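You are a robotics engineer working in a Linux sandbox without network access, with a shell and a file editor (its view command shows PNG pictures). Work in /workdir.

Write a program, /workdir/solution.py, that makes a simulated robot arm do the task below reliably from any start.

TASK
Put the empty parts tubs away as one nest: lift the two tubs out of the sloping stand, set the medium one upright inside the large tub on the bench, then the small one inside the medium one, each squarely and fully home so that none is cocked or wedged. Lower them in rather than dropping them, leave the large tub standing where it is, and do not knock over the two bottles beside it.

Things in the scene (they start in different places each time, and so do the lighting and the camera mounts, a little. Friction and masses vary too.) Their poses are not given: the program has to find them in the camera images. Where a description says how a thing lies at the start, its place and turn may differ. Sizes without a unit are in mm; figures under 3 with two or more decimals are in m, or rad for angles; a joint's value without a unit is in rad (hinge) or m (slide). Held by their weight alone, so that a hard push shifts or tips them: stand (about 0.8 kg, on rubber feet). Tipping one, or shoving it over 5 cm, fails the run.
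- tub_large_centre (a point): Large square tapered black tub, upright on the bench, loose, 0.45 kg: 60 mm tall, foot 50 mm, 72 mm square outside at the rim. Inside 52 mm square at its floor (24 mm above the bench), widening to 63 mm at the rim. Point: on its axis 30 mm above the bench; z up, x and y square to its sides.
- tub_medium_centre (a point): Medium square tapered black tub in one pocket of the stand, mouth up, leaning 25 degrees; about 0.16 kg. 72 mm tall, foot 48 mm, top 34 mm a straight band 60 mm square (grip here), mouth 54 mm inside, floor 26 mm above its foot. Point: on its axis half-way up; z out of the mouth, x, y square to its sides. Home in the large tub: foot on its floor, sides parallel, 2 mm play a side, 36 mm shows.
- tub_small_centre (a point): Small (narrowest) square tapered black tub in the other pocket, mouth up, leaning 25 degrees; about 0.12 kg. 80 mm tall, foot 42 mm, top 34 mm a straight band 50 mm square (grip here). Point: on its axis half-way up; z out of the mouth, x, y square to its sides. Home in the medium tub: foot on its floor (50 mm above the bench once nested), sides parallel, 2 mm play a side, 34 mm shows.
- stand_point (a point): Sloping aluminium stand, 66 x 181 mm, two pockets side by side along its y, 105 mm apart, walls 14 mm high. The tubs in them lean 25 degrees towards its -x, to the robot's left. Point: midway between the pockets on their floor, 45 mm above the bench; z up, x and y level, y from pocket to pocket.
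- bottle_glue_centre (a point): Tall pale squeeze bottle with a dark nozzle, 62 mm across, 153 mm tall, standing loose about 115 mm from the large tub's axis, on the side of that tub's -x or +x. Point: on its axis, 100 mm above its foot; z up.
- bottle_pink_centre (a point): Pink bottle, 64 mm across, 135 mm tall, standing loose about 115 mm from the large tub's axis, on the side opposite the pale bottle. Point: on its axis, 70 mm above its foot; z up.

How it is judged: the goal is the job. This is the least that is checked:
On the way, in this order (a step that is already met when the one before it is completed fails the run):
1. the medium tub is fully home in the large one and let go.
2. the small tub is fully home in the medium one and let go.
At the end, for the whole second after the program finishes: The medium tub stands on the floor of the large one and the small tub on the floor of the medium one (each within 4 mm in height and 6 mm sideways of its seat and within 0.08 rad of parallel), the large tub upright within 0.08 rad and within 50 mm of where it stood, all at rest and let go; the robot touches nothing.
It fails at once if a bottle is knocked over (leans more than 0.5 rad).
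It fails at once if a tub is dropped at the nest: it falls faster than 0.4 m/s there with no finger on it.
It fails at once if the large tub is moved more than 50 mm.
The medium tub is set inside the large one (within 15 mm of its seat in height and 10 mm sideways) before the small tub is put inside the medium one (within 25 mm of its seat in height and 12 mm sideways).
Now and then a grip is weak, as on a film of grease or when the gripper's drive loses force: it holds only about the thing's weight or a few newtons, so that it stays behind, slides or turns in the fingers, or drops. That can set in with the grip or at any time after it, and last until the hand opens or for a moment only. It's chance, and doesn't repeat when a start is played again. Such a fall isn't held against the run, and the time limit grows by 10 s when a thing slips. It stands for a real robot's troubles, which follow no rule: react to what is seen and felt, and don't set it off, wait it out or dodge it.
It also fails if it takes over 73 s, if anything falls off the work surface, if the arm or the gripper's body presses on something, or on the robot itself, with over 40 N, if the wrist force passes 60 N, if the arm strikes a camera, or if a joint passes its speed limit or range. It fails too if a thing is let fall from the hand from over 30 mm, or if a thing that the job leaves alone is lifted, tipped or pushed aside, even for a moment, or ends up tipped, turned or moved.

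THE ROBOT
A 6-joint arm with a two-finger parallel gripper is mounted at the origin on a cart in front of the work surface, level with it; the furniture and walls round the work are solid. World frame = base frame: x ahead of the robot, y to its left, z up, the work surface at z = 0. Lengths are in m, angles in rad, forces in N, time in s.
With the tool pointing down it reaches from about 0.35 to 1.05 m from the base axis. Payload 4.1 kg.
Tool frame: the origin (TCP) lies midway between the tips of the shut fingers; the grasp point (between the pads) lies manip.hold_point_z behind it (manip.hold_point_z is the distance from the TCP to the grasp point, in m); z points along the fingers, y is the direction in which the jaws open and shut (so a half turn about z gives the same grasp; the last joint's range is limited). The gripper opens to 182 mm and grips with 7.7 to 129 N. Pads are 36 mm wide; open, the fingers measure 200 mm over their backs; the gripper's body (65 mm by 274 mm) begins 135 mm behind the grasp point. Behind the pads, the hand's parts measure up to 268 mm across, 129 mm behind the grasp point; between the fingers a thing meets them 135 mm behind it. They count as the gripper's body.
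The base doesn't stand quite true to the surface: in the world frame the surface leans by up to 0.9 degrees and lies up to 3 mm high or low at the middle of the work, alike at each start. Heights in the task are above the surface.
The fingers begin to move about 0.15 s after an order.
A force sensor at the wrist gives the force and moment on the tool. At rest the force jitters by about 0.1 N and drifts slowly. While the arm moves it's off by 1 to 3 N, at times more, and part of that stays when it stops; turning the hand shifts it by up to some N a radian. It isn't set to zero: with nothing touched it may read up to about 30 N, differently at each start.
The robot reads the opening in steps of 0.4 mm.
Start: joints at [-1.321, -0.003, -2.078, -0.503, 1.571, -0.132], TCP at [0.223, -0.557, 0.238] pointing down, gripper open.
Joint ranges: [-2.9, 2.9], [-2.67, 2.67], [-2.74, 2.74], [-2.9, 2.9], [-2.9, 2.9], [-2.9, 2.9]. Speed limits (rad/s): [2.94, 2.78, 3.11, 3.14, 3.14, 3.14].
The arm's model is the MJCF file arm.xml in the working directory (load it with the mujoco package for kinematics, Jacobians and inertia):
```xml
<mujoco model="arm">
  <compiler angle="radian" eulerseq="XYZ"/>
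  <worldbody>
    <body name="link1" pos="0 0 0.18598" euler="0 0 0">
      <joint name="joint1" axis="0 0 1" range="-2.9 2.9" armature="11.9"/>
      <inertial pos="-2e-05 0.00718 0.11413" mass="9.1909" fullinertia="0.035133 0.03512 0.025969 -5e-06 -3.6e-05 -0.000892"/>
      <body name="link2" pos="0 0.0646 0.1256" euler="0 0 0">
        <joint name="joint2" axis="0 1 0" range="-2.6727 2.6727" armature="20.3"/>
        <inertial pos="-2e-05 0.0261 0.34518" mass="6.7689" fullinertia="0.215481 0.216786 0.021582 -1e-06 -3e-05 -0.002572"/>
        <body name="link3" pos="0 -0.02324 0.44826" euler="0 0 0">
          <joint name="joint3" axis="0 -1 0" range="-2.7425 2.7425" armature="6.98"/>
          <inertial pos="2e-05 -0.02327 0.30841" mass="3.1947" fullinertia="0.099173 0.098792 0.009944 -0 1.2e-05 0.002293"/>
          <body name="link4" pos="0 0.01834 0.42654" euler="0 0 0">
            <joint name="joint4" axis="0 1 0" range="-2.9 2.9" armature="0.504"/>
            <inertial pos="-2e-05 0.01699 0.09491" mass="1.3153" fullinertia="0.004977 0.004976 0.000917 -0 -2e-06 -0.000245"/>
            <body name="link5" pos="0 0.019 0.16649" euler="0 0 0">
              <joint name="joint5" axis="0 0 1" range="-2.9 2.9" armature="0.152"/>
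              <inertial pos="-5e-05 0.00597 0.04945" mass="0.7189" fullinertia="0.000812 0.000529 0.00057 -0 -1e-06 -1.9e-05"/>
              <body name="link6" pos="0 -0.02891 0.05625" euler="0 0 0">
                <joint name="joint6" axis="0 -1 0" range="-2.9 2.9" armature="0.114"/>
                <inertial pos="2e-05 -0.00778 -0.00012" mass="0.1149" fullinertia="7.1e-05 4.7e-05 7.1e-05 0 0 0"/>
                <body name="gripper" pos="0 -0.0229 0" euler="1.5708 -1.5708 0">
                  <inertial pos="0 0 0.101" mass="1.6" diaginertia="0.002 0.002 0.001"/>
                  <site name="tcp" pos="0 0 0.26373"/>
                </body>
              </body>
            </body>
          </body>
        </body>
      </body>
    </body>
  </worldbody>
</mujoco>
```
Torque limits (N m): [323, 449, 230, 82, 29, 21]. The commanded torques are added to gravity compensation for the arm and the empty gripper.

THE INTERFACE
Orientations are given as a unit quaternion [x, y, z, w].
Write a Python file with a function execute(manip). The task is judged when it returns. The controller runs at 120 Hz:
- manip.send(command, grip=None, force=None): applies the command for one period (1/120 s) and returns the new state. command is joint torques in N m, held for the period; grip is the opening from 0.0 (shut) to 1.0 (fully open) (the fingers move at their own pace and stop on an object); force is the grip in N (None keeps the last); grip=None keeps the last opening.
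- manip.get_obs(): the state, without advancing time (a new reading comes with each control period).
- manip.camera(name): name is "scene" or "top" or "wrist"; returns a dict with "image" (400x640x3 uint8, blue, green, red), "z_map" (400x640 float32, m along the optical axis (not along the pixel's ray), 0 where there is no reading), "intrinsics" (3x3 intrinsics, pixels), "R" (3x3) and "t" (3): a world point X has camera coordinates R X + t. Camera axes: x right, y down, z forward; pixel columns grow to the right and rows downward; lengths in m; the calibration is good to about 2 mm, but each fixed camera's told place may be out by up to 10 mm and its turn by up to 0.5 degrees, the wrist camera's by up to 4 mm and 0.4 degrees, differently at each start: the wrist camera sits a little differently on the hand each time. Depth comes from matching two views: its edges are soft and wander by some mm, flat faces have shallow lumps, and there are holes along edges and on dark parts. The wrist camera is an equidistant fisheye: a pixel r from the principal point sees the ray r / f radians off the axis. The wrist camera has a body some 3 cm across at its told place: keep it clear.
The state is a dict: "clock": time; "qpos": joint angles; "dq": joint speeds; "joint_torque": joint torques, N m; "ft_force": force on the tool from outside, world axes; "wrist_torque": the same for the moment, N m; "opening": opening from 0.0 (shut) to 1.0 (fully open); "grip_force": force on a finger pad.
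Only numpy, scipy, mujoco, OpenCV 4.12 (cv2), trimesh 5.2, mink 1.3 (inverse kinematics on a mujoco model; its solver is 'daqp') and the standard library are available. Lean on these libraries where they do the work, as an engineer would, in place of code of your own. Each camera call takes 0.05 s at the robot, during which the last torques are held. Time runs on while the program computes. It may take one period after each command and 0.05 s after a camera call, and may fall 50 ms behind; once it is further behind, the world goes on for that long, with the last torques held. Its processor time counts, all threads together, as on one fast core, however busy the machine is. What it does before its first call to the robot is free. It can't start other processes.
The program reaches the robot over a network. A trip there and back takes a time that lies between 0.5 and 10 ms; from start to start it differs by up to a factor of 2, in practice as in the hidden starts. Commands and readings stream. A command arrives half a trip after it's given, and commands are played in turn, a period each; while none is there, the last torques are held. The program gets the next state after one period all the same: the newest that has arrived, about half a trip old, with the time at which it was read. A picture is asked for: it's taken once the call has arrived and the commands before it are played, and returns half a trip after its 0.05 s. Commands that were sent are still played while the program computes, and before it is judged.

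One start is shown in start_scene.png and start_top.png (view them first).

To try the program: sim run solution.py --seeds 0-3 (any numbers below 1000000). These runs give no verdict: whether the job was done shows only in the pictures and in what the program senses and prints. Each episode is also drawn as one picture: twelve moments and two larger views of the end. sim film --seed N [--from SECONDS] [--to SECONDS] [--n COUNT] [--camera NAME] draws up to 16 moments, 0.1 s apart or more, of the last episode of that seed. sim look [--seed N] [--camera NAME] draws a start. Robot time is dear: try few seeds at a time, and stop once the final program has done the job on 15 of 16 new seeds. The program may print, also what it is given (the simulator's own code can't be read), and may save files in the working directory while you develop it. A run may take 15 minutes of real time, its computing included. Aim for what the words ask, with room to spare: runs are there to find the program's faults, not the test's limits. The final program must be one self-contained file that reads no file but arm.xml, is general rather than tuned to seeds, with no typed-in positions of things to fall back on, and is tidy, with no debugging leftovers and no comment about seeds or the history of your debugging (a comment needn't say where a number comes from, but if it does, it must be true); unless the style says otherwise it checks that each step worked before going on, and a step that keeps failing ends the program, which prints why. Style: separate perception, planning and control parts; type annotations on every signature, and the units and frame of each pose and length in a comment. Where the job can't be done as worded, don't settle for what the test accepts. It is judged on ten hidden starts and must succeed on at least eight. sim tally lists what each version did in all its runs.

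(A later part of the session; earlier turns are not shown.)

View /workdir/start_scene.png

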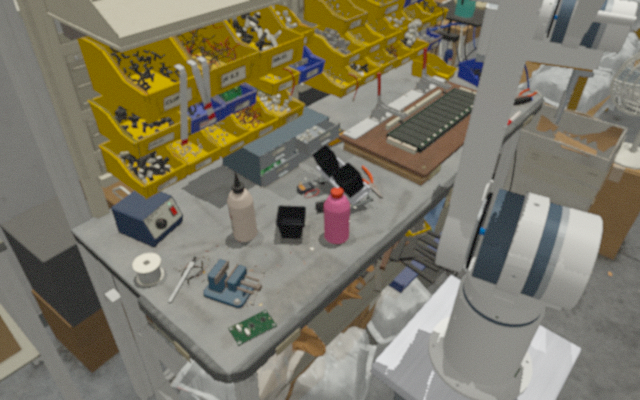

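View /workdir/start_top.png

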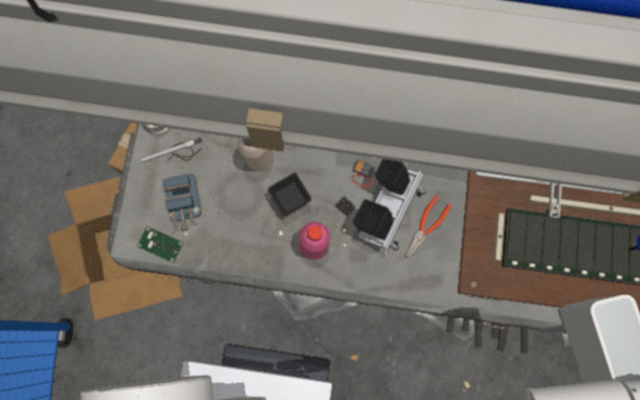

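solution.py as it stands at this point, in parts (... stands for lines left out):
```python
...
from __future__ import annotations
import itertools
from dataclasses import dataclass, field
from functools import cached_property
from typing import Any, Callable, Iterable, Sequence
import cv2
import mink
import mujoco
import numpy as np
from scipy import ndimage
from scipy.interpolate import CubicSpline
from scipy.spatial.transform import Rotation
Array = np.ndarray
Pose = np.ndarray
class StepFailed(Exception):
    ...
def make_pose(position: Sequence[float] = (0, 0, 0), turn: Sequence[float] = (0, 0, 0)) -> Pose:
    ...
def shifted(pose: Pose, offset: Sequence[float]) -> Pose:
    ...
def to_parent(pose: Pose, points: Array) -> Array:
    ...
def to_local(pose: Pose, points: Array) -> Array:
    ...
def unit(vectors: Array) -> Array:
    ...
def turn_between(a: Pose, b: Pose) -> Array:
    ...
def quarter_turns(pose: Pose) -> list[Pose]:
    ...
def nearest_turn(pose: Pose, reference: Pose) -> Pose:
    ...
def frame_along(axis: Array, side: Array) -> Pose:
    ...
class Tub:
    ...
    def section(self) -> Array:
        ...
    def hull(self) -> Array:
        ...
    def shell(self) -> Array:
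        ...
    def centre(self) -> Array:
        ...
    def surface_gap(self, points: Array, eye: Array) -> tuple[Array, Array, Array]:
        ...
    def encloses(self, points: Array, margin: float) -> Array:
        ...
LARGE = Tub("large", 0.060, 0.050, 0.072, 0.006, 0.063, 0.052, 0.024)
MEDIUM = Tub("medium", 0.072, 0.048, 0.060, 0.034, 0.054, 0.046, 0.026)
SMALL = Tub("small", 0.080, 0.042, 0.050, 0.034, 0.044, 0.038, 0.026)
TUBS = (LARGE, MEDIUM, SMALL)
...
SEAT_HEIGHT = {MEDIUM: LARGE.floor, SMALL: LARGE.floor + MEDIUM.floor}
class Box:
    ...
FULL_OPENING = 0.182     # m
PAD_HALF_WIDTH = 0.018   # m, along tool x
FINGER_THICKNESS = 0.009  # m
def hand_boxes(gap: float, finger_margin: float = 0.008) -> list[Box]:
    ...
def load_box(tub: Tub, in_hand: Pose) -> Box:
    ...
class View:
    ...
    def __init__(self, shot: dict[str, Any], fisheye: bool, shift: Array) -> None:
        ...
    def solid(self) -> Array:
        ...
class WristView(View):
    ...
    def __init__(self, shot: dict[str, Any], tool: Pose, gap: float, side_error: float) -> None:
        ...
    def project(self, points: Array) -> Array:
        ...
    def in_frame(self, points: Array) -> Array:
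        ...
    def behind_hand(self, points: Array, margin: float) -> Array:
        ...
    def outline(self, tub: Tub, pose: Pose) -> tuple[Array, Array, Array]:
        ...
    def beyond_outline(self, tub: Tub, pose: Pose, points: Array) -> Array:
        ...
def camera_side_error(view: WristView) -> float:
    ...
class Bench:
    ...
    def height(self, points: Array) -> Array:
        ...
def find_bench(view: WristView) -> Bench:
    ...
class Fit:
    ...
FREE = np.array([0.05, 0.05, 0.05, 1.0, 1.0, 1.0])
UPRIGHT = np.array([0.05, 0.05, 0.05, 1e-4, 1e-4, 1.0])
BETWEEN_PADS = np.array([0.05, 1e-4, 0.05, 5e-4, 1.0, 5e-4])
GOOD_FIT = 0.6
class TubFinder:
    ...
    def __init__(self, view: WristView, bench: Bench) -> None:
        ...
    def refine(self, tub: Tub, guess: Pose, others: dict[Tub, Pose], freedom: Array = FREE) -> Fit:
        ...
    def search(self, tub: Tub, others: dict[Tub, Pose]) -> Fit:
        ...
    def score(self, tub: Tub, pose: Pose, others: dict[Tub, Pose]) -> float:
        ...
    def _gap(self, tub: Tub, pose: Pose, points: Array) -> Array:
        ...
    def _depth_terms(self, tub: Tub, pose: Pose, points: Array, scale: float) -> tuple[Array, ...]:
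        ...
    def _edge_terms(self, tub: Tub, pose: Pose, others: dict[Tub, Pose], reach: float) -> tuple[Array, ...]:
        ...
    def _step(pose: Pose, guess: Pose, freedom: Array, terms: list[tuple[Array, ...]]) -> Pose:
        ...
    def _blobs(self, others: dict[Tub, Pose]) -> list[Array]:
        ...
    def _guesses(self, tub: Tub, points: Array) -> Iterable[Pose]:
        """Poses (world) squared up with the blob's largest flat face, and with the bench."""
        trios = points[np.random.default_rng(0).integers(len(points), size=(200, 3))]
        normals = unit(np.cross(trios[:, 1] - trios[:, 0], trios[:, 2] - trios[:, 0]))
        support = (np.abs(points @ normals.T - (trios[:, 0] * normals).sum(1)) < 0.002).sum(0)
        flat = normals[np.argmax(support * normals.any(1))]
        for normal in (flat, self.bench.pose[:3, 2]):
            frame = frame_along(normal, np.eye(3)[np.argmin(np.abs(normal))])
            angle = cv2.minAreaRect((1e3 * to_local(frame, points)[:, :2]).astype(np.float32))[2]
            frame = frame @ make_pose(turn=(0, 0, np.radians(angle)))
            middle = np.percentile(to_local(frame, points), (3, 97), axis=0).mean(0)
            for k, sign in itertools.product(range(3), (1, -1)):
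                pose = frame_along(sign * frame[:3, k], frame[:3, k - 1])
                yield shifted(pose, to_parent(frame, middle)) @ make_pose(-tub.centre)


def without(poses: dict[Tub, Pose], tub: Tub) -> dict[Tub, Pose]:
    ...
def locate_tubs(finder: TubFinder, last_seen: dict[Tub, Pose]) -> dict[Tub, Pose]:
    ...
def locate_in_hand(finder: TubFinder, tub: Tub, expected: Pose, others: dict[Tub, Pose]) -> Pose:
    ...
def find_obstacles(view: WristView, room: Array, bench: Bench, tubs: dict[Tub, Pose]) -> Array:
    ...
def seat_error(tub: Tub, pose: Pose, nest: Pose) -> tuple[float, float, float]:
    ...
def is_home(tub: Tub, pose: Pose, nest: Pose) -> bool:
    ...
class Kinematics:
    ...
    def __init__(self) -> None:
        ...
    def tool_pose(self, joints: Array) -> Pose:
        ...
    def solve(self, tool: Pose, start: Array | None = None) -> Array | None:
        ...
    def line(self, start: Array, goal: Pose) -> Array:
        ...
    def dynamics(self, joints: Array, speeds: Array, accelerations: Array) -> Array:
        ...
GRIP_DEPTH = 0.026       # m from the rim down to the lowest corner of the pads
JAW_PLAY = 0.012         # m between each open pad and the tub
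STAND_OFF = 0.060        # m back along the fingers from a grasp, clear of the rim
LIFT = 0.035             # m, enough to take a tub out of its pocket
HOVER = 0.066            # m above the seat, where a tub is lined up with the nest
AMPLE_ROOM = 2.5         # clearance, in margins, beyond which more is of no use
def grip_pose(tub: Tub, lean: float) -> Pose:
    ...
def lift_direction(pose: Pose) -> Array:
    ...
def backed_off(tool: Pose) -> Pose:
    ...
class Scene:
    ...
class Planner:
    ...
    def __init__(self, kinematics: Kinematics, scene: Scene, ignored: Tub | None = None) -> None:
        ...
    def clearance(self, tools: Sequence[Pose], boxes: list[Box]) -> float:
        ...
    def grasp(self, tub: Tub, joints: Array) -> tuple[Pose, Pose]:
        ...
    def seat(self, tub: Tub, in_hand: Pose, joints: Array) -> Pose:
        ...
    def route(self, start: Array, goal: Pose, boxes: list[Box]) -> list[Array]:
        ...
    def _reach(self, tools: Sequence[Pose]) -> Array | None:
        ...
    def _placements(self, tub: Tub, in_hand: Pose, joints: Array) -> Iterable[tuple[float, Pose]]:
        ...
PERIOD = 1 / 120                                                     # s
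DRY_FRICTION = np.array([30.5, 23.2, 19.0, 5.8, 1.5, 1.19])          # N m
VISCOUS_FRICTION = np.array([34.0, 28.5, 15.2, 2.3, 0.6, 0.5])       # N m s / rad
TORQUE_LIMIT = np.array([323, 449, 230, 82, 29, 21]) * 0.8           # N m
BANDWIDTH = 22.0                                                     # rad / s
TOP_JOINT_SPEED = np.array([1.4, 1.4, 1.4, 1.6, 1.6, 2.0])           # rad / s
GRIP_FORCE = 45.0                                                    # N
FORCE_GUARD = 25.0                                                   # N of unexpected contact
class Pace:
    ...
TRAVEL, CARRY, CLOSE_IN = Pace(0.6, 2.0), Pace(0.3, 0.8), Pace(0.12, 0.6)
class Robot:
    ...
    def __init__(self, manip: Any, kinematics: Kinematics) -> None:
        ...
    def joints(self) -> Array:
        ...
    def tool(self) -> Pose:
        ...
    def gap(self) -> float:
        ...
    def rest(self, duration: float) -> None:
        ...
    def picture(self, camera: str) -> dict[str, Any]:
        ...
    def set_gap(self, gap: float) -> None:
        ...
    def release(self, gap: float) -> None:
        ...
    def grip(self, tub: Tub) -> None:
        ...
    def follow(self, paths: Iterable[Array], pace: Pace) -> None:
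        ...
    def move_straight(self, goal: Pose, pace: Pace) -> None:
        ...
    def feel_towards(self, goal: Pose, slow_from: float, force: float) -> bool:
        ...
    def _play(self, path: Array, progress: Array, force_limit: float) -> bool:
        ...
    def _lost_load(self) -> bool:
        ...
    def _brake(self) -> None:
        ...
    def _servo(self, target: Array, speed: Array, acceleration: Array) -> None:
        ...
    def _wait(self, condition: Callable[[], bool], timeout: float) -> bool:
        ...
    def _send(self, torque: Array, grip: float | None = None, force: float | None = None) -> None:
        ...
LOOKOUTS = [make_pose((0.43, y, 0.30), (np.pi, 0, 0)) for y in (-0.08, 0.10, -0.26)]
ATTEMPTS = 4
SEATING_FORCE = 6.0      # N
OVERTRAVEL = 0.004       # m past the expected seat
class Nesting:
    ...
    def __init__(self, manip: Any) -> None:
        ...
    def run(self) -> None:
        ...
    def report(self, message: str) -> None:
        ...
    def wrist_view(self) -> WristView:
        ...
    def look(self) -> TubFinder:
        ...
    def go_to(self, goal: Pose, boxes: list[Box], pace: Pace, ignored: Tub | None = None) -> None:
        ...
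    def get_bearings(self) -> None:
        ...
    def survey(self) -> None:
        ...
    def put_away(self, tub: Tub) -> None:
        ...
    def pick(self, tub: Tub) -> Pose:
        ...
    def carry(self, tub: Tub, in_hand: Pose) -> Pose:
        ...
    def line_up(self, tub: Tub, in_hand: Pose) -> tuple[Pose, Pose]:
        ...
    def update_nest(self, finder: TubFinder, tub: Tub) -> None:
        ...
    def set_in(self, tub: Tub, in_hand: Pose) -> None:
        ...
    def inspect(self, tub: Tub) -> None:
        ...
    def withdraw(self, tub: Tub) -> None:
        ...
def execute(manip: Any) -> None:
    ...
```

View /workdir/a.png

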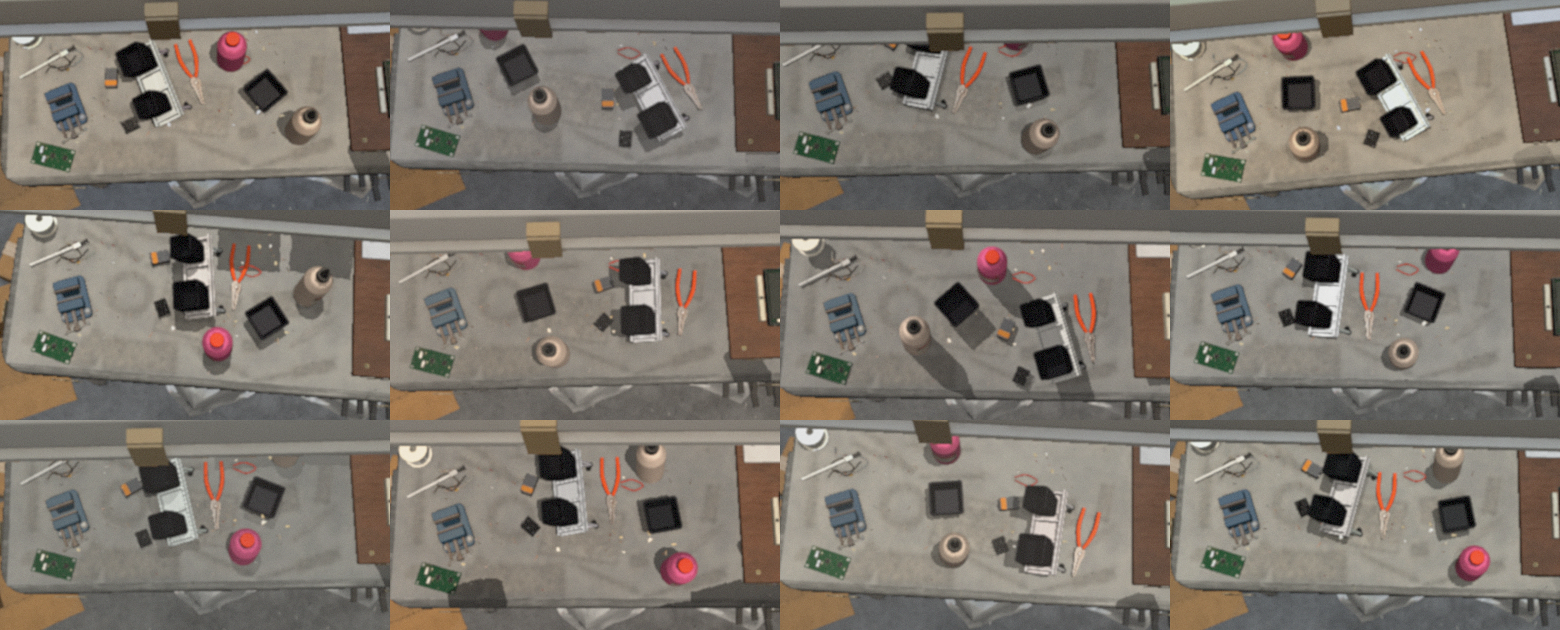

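```bash
cd /workdir; sed -i 's/frame\[:3, k - 1\]/frame[:3, (k + 1) % 3]/' solution.py; OMP_NUM_THREADS=1 OPENBLAS_NUM_THREADS=1 python t1.py
```

View /workdir/a.png

```text
0.0021959491948782134 133.0
0 time 0.018 0.764
   large [0.5189 0.0252 0.0007] [ 0.0124 -0.0066  0.9999] tilt 0.0 yaw 15.9 score 0.98 h 0.0002 floor 0.0243
   medium [ 0.5241 -0.2181  0.0414] [0.0792 0.3919 0.9166] tilt 23.8 yaw 81.0 score 0.93 h 0.0425 floor 0.0263
   small [ 0.4175 -0.1979  0.0417] [0.0943 0.4045 0.9097] tilt 24.8 yaw 81.9 score 0.93 h 0.0414 floor 0.0264
1 time 0.021 0.454
   large [ 0.5198  0.0251 -0.0004] [ 0.0124 -0.0066  0.9999] tilt 0.0 yaw 16.0 score 0.99 h -0.0009 floor 0.0241
   medium [ 0.5251 -0.2211  0.0418] [0.0745 0.4302 0.8997] tilt 26.1 yaw 81.3 score 0.97 h 0.0429 floor 0.0263
   small [ 0.4174 -0.1999  0.0414] [0.0978 0.4158 0.9042] tilt 25.5 yaw 80.6 score 0.95 h 0.0411 floor 0.0264
2 time 0.012 0.765
   large [0.5188 0.0254 0.0012] [ 0.0124 -0.0066  0.9999] tilt 0.0 yaw 16.0 score 0.84 h 0.0006 floor 0.0241
   medium [ 0.525  -0.219   0.0413] [0.0704 0.3908 0.9178] tilt 23.7 yaw 81.2 score 0.98 h 0.0424 floor 0.0275
   small [ 0.4175 -0.1988  0.0406] [0.0856 0.3972 0.9137] tilt 24.2 yaw 81.0 score 0.97 h 0.0402 floor 0.0279
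3 time 0.013 0.491
   large [ 0.5211  0.0206 -0.0008] [ 0.0124 -0.0066  0.9999] tilt 0.0 yaw 16.0 score 0.97 h -0.0013 floor 0.0241
   medium [ 0.5277 -0.2238  0.0428] [0.0684 0.4098 0.9096] tilt 24.8 yaw 81.2 score 0.92 h 0.0439 floor 0.0264
   small [ 0.4209 -0.2033  0.0428] [0.0816 0.4178 0.9049] tilt 25.4 yaw 80.6 score 0.97 h 0.0425 floor 0.0261
4 time 0.012 0.111
   large [ 0.52    0.022  -0.0003] [ 0.0124 -0.0066  0.9999] tilt 0.0 yaw 16.0 score 0.99 h -0.0008 floor 0.0239
-0.0013642240247364532 152.0
0 time 0.013 0.714
   large [ 0.4939 -0.2456 -0.0013] [ 0.0129 -0.0026  0.9999] tilt 0.0 yaw 19.7 score 0.96 h 0.0000 floor 0.0242
   medium [ 0.476  -0.0029  0.0409] [-0.0822  0.3714  0.9248] tilt 22.7 yaw 14.5 score 0.93 h 0.0414 floor 0.0279
   small [0.5778 0.0251 0.0373] [-0.0947  0.3903  0.9158] tilt 24.0 yaw 13.3 score 0.96 h 0.0390 floor 0.0392
1 time 0.014 0.648
   large [ 0.4946 -0.2462 -0.0021] [ 0.0129 -0.0026  0.9999] tilt 0.0 yaw 20.1 score 0.88 h -0.0008 floor 0.0246
   medium [ 0.476  -0.005   0.0421] [-0.0727  0.4076  0.9102] tilt 24.7 yaw 14.4 score 0.98 h 0.0425 floor 0.0267
   small [0.5779 0.0241 0.0382] [-0.0898  0.4037  0.9105] tilt 24.7 yaw 14.1 score 0.95 h 0.0399 floor 0.0276
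2 time 0.015 0.999
   large [ 0.4938 -0.2456 -0.0011] [ 0.0129 -0.0026  0.9999] tilt 0.0 yaw 19.7 score 1.00 h 0.0002 floor 0.0242
   medium [ 0.4763 -0.0048  0.0421] [-0.0869  0.3986  0.913 ] tilt 24.4 yaw 14.5 score 0.85 h 0.0426 floor 0.0510
   small [0.5776 0.0249 0.0392] [-0.0941  0.3886  0.9166] tilt 23.9 yaw 12.9 score 0.86 h 0.0409 floor nan
3 time 0.018 0.447
   medium [ 0.4788 -0.0068  0.0405] [-0.0829  0.3824  0.9203] tilt 23.3 yaw 14.1 score 0.93 h 0.0410 floor 0.0275
   small [0.5809 0.0216 0.0373] [-0.0965  0.3964  0.913 ] tilt 24.4 yaw 13.4 score 0.97 h 0.0390 floor 0.0479
4 time 0.012 0.397
   medium [ 0.4769 -0.0073  0.0423] [-0.0728  0.4068  0.9106] tilt 24.7 yaw 14.7 score 0.97 h 0.0428 floor 0.0265
   small [0.579  0.0216 0.0386] [-0.0917  0.4045  0.9099] tilt 24.8 yaw 13.4 score 0.97 h 0.0403 floor 0.0275
numpy/_core/fromnumeric.py:3860: RuntimeWarning: Mean of empty slice.
  return _methods._mean(a, axis=axis, dtype=dtype,
numpy/_core/_methods.py:144: RuntimeWarning: invalid value encountered in scalar divide
  ret = ret.dtype.type(ret / rcount)
```

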